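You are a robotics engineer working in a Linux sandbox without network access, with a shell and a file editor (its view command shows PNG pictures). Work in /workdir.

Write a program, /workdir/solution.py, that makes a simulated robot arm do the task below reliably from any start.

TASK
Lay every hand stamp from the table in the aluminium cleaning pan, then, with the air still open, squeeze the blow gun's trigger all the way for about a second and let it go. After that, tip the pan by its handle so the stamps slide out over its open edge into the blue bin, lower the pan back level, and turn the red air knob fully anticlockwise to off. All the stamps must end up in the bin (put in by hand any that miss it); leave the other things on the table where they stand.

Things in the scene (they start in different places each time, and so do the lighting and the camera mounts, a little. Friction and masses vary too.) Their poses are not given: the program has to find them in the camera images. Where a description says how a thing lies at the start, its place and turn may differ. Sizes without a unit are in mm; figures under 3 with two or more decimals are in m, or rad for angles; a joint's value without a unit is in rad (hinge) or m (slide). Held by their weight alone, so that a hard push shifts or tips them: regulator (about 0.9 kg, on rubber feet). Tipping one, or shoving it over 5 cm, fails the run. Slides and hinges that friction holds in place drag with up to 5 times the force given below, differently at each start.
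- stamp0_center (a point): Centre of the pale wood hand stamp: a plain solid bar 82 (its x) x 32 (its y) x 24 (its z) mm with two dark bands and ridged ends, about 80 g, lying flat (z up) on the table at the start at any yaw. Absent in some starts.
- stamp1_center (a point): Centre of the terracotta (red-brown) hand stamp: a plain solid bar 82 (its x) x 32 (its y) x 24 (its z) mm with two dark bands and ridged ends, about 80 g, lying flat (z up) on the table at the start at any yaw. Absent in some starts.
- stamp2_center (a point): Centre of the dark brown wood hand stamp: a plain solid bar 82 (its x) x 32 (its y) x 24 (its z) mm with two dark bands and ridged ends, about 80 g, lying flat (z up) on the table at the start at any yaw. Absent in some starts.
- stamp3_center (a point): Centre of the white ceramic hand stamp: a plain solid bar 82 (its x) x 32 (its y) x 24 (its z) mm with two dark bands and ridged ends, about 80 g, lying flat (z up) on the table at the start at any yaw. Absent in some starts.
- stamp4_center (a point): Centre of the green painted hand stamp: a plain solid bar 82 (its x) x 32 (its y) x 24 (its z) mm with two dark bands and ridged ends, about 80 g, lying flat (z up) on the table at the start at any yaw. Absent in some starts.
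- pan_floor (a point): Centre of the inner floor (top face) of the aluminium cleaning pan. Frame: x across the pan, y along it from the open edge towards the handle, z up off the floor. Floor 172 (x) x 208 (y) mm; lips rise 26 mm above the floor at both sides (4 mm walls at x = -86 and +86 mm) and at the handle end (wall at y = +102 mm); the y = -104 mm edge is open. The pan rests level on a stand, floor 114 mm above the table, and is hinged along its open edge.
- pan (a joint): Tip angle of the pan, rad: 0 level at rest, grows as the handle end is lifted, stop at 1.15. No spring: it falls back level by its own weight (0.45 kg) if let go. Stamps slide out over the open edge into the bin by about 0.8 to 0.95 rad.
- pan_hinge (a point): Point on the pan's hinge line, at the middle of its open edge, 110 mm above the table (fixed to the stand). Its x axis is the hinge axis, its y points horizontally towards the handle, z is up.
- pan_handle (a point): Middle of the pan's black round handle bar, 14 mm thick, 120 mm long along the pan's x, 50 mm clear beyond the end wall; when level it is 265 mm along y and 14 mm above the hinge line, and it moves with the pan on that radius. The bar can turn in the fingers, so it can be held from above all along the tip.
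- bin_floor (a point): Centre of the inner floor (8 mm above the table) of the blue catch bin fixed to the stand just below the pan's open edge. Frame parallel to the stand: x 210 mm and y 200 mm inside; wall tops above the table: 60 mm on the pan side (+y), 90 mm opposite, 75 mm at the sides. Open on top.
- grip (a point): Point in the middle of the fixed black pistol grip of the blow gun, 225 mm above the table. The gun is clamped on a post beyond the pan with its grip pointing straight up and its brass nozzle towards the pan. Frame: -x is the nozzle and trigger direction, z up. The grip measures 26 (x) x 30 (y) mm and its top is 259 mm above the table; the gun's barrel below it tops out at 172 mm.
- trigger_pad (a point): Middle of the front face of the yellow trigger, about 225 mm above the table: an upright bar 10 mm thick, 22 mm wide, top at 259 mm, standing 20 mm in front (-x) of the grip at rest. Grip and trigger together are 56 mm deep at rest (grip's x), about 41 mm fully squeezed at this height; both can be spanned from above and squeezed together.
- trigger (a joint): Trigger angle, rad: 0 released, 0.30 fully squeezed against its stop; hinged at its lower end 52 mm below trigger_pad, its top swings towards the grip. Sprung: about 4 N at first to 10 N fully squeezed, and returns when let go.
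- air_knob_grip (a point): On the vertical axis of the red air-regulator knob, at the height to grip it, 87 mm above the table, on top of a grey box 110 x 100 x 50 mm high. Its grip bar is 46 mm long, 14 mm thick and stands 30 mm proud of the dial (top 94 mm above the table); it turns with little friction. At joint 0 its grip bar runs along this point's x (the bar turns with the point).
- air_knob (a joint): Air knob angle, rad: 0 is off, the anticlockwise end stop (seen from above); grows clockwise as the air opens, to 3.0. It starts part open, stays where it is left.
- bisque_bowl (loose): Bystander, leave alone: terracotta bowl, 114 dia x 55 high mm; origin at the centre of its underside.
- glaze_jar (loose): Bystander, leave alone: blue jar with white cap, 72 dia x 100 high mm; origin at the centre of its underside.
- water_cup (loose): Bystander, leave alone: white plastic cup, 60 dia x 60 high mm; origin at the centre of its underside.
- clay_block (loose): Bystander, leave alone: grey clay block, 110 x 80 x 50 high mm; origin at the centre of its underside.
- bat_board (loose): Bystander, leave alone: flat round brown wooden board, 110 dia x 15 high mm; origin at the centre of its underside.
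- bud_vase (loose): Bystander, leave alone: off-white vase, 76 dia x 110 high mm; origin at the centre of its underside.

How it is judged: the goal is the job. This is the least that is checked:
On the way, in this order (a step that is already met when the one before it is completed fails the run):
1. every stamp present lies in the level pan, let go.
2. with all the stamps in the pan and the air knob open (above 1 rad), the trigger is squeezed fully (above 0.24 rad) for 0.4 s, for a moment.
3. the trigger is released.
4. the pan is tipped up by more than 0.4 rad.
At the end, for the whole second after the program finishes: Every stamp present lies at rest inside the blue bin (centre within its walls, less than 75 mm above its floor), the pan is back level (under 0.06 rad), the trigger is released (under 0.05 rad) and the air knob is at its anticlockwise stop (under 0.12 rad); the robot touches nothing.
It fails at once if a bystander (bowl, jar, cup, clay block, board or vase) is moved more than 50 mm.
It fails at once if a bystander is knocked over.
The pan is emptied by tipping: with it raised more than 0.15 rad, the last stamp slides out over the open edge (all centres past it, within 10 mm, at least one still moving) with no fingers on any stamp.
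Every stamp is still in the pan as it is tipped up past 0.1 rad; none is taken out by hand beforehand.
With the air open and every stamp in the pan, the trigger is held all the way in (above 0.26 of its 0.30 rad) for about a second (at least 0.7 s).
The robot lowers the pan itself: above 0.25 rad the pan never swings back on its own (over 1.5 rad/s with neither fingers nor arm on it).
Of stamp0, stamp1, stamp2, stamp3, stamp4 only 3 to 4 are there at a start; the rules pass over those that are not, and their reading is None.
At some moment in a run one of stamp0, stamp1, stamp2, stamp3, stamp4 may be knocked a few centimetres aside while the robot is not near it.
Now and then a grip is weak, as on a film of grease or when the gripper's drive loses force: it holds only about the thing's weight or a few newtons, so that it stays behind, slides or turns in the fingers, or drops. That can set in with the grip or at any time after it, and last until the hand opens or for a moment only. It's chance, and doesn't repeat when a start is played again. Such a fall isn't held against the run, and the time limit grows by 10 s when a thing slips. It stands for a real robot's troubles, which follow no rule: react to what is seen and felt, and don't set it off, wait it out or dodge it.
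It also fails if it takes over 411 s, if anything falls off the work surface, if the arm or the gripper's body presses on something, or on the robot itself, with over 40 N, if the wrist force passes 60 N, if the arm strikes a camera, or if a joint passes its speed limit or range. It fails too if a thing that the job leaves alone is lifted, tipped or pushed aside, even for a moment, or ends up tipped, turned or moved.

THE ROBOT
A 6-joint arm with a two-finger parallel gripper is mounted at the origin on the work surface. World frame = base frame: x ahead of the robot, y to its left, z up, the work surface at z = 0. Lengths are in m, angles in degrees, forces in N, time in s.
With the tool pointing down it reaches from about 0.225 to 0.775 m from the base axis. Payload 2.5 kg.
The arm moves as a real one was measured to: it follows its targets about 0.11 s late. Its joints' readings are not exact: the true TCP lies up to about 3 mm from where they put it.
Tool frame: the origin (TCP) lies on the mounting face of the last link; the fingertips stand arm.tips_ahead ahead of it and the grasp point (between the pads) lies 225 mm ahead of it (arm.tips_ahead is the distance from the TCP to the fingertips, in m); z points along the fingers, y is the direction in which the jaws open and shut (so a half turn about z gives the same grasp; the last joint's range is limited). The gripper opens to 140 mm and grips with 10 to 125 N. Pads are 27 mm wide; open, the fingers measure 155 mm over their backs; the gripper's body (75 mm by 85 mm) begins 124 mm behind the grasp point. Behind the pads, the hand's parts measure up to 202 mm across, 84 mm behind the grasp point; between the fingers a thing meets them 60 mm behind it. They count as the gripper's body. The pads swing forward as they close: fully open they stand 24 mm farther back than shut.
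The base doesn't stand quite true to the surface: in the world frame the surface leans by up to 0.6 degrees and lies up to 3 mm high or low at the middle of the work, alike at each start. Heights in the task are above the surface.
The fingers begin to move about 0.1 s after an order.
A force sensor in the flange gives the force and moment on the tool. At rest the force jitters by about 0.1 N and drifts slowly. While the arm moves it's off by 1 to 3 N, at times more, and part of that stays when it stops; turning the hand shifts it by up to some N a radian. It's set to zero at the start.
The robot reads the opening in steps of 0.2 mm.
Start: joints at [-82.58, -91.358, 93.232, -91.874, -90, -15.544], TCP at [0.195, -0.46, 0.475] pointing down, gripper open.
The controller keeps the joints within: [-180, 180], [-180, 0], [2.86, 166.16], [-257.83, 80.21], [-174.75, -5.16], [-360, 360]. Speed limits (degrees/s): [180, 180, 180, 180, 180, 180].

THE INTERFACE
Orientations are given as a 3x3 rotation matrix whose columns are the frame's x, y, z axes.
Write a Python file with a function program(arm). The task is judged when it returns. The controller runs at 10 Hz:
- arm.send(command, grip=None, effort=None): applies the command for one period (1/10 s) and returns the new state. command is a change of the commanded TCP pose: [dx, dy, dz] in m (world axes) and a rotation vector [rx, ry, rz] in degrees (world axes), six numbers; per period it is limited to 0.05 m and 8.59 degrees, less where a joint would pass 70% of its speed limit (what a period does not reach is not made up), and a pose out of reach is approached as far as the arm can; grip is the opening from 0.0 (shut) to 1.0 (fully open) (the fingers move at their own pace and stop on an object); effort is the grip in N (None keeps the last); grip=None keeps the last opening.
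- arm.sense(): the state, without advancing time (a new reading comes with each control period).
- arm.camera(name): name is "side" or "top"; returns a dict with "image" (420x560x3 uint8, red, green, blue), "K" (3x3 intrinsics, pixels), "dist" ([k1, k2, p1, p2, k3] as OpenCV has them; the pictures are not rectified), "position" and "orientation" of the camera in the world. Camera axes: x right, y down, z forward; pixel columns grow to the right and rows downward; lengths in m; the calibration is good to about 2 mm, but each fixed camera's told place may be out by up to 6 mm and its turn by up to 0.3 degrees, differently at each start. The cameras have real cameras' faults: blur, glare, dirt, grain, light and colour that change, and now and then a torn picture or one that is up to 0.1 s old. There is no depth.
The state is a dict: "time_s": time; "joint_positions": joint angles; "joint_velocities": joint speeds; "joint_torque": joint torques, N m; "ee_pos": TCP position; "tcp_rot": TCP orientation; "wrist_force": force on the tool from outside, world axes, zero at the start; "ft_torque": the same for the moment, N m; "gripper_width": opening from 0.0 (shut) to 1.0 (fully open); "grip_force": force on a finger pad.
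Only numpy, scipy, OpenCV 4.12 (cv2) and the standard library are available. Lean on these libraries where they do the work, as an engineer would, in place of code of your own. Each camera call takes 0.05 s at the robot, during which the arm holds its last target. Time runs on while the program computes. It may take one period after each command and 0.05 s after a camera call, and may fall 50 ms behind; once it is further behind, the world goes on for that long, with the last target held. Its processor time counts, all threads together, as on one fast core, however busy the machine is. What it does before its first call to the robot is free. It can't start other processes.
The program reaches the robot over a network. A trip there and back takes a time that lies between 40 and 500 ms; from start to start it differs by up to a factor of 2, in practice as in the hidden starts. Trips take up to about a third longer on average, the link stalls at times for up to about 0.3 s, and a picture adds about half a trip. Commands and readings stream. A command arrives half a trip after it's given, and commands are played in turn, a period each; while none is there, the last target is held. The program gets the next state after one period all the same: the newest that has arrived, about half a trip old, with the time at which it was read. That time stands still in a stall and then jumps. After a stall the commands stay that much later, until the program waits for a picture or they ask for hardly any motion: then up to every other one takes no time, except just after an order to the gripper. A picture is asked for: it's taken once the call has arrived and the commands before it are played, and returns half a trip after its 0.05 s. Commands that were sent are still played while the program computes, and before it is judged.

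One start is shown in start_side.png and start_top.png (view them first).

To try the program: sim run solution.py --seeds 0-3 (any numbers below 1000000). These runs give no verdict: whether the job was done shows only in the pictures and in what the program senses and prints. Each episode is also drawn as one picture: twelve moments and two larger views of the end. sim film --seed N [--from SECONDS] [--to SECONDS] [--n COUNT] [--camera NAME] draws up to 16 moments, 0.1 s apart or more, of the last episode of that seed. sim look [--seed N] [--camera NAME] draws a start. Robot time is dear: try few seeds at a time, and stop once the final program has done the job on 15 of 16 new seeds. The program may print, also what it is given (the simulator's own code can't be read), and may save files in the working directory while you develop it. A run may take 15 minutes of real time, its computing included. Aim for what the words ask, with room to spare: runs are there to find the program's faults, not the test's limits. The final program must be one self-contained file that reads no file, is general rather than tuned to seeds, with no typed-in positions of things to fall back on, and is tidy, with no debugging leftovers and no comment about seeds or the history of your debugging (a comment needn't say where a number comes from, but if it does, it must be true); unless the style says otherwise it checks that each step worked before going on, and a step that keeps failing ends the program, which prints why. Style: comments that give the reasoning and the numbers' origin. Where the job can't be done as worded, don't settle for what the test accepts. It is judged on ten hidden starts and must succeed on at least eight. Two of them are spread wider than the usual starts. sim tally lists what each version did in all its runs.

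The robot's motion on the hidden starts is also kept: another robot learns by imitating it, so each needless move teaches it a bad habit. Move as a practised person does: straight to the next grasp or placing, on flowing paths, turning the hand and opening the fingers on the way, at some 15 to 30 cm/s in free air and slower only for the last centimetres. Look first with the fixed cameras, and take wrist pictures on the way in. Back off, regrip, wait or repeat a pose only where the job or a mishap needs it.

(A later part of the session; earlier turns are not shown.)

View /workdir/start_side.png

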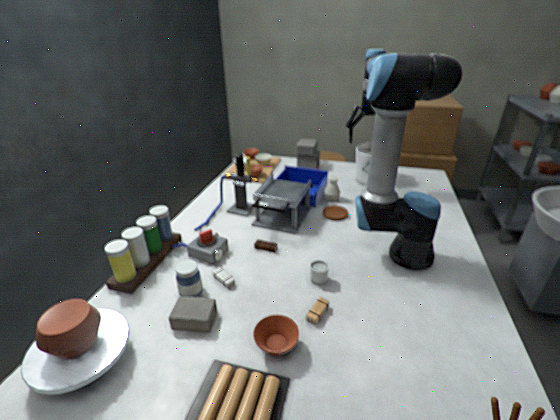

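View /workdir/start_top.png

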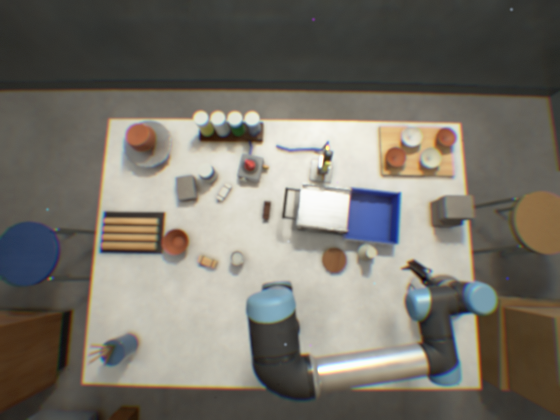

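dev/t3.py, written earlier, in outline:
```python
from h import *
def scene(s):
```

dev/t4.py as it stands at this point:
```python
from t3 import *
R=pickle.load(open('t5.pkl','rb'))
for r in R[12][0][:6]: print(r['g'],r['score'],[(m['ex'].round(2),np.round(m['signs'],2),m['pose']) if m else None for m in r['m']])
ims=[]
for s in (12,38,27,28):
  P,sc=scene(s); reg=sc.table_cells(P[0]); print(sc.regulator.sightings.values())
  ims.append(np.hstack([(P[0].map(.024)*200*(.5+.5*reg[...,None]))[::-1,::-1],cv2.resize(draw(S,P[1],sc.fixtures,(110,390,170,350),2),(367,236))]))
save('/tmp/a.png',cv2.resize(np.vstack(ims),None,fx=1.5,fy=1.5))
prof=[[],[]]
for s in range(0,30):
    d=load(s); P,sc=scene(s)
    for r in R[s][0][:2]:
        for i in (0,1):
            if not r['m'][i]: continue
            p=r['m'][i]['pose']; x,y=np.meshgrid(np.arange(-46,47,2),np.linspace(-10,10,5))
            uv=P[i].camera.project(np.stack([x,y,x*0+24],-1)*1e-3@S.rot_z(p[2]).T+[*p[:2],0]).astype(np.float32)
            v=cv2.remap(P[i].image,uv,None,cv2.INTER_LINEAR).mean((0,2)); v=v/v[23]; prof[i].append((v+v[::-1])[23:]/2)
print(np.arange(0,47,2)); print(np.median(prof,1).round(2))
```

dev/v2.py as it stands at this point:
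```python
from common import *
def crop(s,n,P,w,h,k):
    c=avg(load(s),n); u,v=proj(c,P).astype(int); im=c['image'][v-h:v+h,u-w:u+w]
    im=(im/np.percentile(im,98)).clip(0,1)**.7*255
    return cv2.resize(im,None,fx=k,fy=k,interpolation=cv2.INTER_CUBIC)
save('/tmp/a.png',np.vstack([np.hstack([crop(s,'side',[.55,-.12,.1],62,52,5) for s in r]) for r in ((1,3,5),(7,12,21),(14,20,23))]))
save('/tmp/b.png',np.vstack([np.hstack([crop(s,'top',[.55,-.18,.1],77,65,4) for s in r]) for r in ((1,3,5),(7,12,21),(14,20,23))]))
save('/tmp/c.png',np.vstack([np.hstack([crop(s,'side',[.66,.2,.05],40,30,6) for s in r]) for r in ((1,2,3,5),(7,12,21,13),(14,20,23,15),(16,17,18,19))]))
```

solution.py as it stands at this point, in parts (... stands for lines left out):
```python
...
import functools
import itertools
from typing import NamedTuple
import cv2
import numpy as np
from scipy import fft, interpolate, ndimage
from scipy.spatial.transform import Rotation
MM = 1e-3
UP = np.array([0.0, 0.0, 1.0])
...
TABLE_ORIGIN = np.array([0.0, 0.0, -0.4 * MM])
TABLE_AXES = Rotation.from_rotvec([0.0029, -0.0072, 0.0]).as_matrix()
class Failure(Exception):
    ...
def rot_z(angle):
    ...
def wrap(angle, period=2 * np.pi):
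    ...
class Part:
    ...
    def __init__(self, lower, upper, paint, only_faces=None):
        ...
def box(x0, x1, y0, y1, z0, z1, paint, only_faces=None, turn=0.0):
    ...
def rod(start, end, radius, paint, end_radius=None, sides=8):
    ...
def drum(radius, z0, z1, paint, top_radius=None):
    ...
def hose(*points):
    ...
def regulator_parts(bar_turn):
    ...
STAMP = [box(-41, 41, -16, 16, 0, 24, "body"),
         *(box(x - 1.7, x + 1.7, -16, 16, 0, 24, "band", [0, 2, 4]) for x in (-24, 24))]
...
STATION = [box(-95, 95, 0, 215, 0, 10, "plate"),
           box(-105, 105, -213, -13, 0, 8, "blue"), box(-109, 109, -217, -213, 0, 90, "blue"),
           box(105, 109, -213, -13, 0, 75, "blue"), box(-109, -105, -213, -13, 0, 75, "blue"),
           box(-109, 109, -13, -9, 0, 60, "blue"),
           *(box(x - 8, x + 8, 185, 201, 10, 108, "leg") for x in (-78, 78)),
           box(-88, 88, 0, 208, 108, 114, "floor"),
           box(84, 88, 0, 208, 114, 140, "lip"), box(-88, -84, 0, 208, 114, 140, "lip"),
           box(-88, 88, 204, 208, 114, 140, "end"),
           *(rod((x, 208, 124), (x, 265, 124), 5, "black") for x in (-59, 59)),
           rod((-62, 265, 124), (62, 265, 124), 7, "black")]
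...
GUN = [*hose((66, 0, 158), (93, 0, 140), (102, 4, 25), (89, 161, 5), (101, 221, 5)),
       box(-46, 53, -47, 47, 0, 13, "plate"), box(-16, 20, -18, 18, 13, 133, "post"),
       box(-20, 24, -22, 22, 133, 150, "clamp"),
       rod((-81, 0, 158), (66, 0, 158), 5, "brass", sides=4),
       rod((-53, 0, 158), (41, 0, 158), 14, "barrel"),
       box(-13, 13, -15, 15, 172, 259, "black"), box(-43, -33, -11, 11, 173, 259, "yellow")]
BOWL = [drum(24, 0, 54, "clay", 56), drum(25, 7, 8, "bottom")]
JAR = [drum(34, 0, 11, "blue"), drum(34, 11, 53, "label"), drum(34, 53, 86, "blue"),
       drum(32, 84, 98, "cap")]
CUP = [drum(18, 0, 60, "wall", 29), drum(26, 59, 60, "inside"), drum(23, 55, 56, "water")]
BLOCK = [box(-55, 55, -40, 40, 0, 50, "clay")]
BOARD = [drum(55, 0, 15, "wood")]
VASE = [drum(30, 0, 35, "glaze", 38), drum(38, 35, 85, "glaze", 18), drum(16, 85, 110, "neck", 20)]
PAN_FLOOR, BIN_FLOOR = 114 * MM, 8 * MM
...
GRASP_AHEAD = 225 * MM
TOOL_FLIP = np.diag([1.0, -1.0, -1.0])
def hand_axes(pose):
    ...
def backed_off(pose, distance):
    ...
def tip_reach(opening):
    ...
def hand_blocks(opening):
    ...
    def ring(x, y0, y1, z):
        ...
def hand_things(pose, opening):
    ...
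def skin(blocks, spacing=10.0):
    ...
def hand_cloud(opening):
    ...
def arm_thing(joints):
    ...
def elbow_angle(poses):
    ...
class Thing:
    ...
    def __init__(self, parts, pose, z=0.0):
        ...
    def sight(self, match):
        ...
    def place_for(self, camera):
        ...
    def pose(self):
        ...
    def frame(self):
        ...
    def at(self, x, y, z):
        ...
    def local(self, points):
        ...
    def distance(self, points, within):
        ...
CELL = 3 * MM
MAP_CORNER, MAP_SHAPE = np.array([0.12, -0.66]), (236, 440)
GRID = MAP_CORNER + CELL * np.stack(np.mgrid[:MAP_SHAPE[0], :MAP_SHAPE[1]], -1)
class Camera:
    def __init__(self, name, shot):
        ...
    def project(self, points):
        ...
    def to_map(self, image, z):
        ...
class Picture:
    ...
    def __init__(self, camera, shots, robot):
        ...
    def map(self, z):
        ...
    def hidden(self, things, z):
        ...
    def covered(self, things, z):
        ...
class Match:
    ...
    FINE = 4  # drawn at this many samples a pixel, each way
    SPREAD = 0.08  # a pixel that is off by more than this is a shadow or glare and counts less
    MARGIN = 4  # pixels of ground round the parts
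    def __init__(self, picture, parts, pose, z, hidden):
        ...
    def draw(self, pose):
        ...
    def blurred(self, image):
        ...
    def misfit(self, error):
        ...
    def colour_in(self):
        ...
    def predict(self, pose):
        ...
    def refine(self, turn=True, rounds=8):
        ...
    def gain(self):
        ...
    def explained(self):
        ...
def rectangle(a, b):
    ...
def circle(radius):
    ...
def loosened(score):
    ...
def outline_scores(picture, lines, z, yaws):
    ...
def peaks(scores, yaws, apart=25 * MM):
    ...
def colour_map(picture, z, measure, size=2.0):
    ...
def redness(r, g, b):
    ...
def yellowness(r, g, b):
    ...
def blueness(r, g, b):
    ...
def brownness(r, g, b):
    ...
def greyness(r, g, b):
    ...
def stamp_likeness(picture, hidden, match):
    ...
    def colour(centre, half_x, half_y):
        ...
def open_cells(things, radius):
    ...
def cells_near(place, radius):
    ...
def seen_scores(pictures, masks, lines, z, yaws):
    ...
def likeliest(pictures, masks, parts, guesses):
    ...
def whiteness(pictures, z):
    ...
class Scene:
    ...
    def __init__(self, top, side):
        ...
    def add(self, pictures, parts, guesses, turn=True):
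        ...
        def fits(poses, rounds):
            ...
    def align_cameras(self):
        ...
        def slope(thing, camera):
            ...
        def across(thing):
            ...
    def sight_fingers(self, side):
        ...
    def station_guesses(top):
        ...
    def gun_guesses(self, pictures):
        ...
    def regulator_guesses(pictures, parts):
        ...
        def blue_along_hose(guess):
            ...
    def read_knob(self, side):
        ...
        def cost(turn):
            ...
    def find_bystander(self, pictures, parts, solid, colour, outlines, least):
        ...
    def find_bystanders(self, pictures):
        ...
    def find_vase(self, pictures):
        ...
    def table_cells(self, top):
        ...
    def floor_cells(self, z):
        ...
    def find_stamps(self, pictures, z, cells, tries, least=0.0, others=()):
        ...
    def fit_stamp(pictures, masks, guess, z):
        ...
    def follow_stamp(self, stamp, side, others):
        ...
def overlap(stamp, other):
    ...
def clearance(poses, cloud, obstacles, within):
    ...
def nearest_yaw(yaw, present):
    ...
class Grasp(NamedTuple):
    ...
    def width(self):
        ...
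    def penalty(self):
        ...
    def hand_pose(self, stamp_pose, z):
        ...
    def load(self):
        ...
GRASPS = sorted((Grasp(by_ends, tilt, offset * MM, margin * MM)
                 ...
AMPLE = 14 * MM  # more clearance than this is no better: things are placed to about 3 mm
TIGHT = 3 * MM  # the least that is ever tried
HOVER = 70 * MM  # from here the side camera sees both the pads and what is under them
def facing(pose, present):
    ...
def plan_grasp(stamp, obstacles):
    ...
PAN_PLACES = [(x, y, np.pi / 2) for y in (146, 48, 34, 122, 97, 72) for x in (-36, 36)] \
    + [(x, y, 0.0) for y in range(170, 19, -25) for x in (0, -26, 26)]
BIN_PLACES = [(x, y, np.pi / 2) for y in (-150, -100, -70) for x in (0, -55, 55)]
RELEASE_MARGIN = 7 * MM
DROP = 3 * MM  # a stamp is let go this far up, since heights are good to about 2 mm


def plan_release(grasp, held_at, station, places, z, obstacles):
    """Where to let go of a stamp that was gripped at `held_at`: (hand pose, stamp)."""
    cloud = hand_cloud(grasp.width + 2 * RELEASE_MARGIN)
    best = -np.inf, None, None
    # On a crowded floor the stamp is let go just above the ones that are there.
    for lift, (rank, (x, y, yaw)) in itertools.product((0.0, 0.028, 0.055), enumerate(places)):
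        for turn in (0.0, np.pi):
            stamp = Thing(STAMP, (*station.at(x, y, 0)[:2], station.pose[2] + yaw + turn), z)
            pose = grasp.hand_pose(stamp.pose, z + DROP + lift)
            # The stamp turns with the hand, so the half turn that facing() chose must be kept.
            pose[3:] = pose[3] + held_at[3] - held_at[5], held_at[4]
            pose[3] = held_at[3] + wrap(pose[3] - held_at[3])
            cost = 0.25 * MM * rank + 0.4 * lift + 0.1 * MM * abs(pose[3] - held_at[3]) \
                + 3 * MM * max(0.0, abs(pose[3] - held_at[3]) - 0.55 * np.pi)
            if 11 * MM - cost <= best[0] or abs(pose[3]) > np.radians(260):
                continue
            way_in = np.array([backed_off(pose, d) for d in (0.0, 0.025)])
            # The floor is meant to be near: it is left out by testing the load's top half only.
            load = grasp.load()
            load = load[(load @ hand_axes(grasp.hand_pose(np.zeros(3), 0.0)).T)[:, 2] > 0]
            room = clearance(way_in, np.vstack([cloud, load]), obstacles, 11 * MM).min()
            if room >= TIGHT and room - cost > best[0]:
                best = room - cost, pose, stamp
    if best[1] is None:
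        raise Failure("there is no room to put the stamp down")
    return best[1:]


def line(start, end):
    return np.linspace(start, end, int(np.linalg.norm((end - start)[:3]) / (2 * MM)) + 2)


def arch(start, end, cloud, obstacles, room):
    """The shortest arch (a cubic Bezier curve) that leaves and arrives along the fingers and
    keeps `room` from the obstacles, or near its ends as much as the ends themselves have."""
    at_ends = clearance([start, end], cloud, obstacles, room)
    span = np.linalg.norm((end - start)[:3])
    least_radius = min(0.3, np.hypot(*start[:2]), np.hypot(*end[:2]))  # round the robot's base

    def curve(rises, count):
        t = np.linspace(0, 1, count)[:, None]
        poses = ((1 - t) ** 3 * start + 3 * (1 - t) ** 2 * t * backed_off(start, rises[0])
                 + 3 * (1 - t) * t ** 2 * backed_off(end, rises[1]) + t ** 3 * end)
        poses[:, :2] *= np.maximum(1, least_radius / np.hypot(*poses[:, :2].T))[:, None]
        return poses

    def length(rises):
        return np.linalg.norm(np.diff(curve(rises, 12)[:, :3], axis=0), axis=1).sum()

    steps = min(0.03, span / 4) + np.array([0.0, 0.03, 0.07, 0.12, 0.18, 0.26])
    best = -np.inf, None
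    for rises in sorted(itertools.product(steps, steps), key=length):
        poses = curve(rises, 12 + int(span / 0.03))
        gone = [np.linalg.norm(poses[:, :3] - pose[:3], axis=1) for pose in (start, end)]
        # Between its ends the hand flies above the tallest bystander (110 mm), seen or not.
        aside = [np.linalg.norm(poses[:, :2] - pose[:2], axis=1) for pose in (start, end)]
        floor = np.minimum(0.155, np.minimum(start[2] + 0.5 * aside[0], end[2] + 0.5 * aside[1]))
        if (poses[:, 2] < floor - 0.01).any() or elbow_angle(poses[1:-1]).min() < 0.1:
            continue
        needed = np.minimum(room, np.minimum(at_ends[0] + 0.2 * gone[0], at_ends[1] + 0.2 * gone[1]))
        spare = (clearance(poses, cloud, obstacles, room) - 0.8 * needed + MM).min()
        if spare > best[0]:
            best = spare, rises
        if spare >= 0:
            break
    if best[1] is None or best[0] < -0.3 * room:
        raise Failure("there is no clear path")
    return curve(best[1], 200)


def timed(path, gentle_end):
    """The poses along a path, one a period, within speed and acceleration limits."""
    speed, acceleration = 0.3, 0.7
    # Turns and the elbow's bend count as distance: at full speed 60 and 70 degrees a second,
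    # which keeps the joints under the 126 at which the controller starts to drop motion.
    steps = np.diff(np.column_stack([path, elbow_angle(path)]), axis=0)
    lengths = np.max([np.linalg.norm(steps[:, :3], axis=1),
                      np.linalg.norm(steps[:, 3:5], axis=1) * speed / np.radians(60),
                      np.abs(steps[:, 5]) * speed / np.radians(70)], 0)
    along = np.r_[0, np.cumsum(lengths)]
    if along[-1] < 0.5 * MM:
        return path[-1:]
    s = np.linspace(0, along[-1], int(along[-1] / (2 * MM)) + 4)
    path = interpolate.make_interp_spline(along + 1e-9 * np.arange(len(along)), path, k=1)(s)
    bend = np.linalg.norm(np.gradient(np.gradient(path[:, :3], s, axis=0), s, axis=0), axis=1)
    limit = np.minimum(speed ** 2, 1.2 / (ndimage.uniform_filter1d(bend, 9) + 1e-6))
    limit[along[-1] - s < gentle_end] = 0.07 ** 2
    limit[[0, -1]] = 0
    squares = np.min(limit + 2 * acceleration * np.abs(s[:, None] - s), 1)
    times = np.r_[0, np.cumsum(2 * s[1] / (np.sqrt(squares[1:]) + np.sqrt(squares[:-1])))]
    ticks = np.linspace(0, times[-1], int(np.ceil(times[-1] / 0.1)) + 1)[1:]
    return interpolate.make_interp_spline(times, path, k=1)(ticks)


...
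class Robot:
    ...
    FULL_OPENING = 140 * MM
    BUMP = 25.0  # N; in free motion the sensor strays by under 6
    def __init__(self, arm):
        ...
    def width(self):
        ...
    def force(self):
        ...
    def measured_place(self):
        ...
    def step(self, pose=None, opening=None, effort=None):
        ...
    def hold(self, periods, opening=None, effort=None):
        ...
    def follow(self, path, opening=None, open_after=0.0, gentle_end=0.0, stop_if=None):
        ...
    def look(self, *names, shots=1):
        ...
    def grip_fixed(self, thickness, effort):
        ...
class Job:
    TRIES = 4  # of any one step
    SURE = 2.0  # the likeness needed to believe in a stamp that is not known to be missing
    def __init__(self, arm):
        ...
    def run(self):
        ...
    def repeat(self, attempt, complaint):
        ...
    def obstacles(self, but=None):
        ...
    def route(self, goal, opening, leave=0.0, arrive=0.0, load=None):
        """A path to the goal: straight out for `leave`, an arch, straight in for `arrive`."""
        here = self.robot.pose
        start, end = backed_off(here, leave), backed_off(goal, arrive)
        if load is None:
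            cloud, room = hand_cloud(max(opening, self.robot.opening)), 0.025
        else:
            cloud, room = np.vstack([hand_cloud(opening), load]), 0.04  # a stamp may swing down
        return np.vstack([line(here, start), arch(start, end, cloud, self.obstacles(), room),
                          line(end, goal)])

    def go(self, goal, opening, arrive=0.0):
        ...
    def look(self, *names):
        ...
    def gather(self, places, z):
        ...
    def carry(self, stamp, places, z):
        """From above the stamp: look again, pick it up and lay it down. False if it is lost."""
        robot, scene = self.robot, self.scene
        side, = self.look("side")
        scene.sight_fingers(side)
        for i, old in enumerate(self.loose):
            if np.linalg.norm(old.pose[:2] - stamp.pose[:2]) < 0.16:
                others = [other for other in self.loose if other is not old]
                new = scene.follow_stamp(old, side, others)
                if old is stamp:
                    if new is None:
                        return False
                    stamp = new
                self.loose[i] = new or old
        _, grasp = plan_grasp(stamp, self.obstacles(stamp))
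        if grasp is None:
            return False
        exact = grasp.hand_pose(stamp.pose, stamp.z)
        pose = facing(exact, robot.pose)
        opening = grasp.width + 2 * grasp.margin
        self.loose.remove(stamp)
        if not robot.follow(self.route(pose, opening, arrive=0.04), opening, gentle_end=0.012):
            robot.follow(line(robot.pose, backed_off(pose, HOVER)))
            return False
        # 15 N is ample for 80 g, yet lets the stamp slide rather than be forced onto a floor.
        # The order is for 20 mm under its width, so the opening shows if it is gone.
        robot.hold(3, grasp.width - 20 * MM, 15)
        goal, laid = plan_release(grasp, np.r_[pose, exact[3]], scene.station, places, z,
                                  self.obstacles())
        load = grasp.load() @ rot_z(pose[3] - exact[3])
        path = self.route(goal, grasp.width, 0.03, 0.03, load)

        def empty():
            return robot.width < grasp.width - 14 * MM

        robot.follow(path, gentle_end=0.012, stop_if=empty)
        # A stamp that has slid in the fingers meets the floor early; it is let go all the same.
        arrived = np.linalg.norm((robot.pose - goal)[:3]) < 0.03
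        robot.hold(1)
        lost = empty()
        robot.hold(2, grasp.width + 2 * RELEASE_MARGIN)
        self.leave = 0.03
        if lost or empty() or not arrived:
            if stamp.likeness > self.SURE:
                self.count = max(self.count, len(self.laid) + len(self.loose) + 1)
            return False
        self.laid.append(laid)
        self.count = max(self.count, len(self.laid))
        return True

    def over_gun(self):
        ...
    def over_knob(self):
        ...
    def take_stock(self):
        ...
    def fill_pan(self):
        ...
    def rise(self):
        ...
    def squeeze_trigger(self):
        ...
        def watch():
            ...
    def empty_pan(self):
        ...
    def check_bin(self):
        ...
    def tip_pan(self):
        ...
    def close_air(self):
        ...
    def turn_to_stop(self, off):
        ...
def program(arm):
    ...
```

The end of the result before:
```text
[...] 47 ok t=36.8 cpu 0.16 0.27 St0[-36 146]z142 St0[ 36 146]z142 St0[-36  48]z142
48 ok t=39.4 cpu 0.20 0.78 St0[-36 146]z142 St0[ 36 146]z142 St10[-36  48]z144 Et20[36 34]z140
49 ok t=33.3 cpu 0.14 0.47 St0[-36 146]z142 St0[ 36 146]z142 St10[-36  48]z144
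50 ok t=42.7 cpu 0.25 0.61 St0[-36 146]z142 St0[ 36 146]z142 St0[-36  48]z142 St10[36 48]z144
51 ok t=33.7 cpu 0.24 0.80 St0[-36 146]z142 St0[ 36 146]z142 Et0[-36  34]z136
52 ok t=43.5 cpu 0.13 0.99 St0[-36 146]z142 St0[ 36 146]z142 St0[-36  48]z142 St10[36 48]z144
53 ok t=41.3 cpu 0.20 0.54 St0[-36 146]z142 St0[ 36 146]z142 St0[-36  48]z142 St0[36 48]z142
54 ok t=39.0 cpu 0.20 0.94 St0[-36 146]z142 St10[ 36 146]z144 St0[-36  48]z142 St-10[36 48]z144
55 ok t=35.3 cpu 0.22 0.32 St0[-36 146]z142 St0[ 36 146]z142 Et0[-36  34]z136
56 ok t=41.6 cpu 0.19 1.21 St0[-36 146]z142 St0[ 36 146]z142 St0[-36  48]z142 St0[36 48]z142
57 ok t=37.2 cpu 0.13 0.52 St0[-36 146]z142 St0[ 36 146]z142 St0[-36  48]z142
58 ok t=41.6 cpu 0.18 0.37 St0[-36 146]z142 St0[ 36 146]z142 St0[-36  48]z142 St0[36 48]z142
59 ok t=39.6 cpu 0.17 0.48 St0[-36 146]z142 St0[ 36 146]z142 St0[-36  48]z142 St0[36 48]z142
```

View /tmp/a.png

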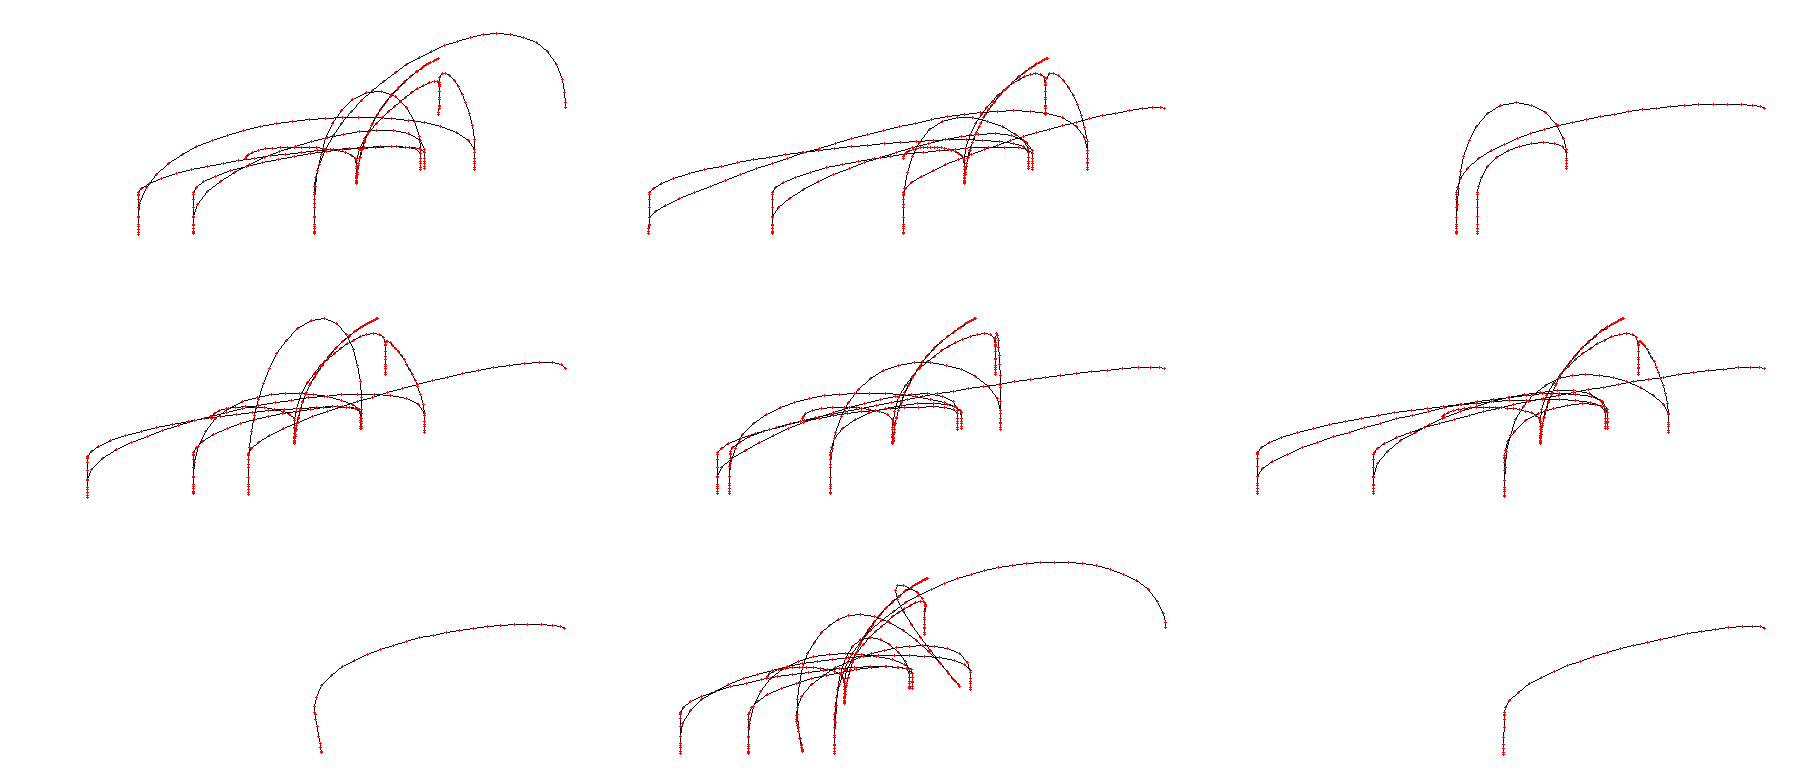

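```bash
cd /workdir/dev; python3 - <<'E'
s=open('../solution.py').read()
a=s.index('def arch('); b=s.index('def timed(')
s=s[:a]+'''def arch(start, end, cloud, obstacles, room):
    """A low arch that leaves and arrives along the fingers and keeps `room` from the obstacles,
    or near its ends as much as the ends themselves have."""
    ends = np.array([start, end])
    at_ends = clearance(ends, cloud, obstacles, room)
    span = np.linalg.norm((end - start)[:3])
    least_radius = min(0.3, *np.hypot(*ends[:, :2].T))  # it bends round the robot's base

    def curve(rises, count):
        """A Bezier curve; its doubled corners keep it upright while it is low."""
        first, second = backed_off(start, rises[0]), backed_off(end, rises[1])
        corners = np.array([start, first, first, second, second, end])
        poses = interpolate.BPoly(corners[:, None], [0, 1])(np.linspace(0, 1, count))
        poses[:, :2] *= np.maximum(1, least_radius / np.hypot(*poses[:, :2].T))[:, None]
        return poses

    rises, best = np.full(2, min(0.03, span / 5)), (-np.inf, None)
    while rises.max() < 0.35:
        poses = curve(rises, 14 + int(span / 0.025))
        if elbow_angle(poses).min() < min(0.15, 0.5 * elbow_angle(ends).min()):
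            break
        gone = np.linalg.norm(poses[:, None, :3] - ends[:, :3], axis=2)
        aside = np.linalg.norm(poses[:, None, :2] - ends[:, :2], axis=2)
        # Between its ends the hand flies above the tallest bystander (110 mm), seen or not.
        spare = poses[:, 2] - np.minimum(0.15, (ends[:, 2] + 0.6 * aside).min(1) - 0.01)
        if spare.min() >= 0:
            needed = np.minimum(room, (at_ends + 0.08 * gone + 0.3 * aside).min(1))
            spare = clearance(poses, cloud, obstacles, room) - 0.8 * needed + MM
            best = max(best, (spare.min(), rises.copy()), key=lambda option: option[0])
            if spare.min() >= 0:
                break
        # Raise the end that is nearer to the tightest spot, but keep the two tops about level.
        nearer, tops = aside[spare.argmin()].argmin(), ends[:, 2] + rises
        rises[nearer if tops[nearer] < tops[1 - nearer] + 0.06 else 1 - nearer] += 0.02
    if best[0] < -0.3 * room:
        raise Failure("there is no clear path")
    return curve(best[1], 200)


'''+s[b:]
s=s.replace("hand_cloud(max(opening, self.robot.opening)), 0.025","hand_cloud(max(opening, self.robot.opening * (leave > 0))), 0.025")
s=s.replace('''            load = grasp.load()
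            load = load[(load @ hand_axes(grasp.hand_pose(np.zeros(3), 0.0)).T)[:, 2] > 0]
''','')
open('../solution.py','w').write(s)
E
grep -n "def plan_release" -A32 ../solution.py
cat > t4.py <<'E'
from t3 import *
P,sc=scene(12); ims=[]
masks=[p.hidden(sc.fixtures,.004) for p in P]
for g in ([.424,.052,1.7],[.42,.06,1.75],[.42,.04,1.75]):
  r=[]
  for p,k in zip(P,masks):
    m=S.Match(p,S.STAMP,g,0,k).refine(); print(m.pose,m.explained(),S.stamp_likeness(p,k,m))
    u,v=p.camera.project(np.array([.42,.05,.01])).astype(int); r.append(draw(S,p,[S.Thing(S.STAMP,m.pose)],(u-20,u+20,v-20,v+20),10))
  ims.append(np.vstack(r))
save('/tmp/b.png',np.hstack(ims))
E
python3 t4.py
```

View /tmp/b.png

```text
1025:def plan_release(grasp, held_at, station, places, z, obstacles):
1026-    """Where to let go of a stamp that was gripped at `held_at`: (hand pose, stamp)."""
1027-    cloud = hand_cloud(grasp.width + 2 * RELEASE_MARGIN)
1028-    best = -np.inf, None, None
1029-    # On a crowded floor the stamp is let go just above the ones that are there.
1030-    for lift, (rank, (x, y, yaw)) in itertools.product((0.0, 0.028, 0.055), enumerate(places)):
1031-        for turn in (0.0, np.pi):
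1032-            stamp = Thing(STAMP, (*station.at(x, y, 0)[:2], station.pose[2] + yaw + turn), z)
1033-            pose = grasp.hand_pose(stamp.pose, z + DROP + lift)
1034-            # The stamp turns with the hand, so the half turn that facing() chose must be kept.
1035-            pose[3:] = pose[3] + held_at[3] - held_at[5], held_at[4]
1036-            pose[3] = held_at[3] + wrap(pose[3] - held_at[3])
1037-            cost = 0.25 * MM * rank + 0.4 * lift + 0.1 * MM * abs(pose[3] - held_at[3]) \
1038-                + 3 * MM * max(0.0, abs(pose[3] - held_at[3]) - 0.55 * np.pi)
1039-            if 11 * MM - cost <= best[0] or abs(pose[3]) > np.radians(260):
1040-                continue
1041-            way_in = np.array([backed_off(pose, d) for d in (0.0, 0.025)])
1042-            # The floor is meant to be near: it is left out by testing the load's top half only.
1043-            room = clearance(way_in, np.vstack([cloud, load]), obstacles, 11 * MM).min()
1044-            if room >= TIGHT and room - cost > best[0]:
1045-                best = room - cost, pose, stamp
1046-    if best[1] is None:
1047-        raise Failure("there is no room to put the stamp down")
1048-    return best[1:]
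1049-
1050-
1051-def line(start, end):
1052-    return np.linspace(start, end, int(np.linalg.norm((end - start)[:3]) / (2 * MM)) + 2)
1053-
1054-
1055-def arch(start, end, cloud, obstacles, room):
1056-    """A low arch that leaves and arrives along the fingers and keeps `room` from the obstacles,
1057-    or near its ends as much as the ends themselves have."""
[0.42  0.046 1.721] 0.4373683464005094 -2.0582196009463054
[0.421 0.047 1.817] 0.3040560333761432 -4.821009198477437
[0.421 0.046 1.739] 0.46397939189191123 -1.711238814721649
[0.419 0.054 1.771] 0.27222915485602067 -4.842279066729374
[0.421 0.044 1.705] 0.5170263005847845 -0.9344586657820786
[0.422 0.037 1.798] 0.41710594243530136 -3.8520979095430734
```

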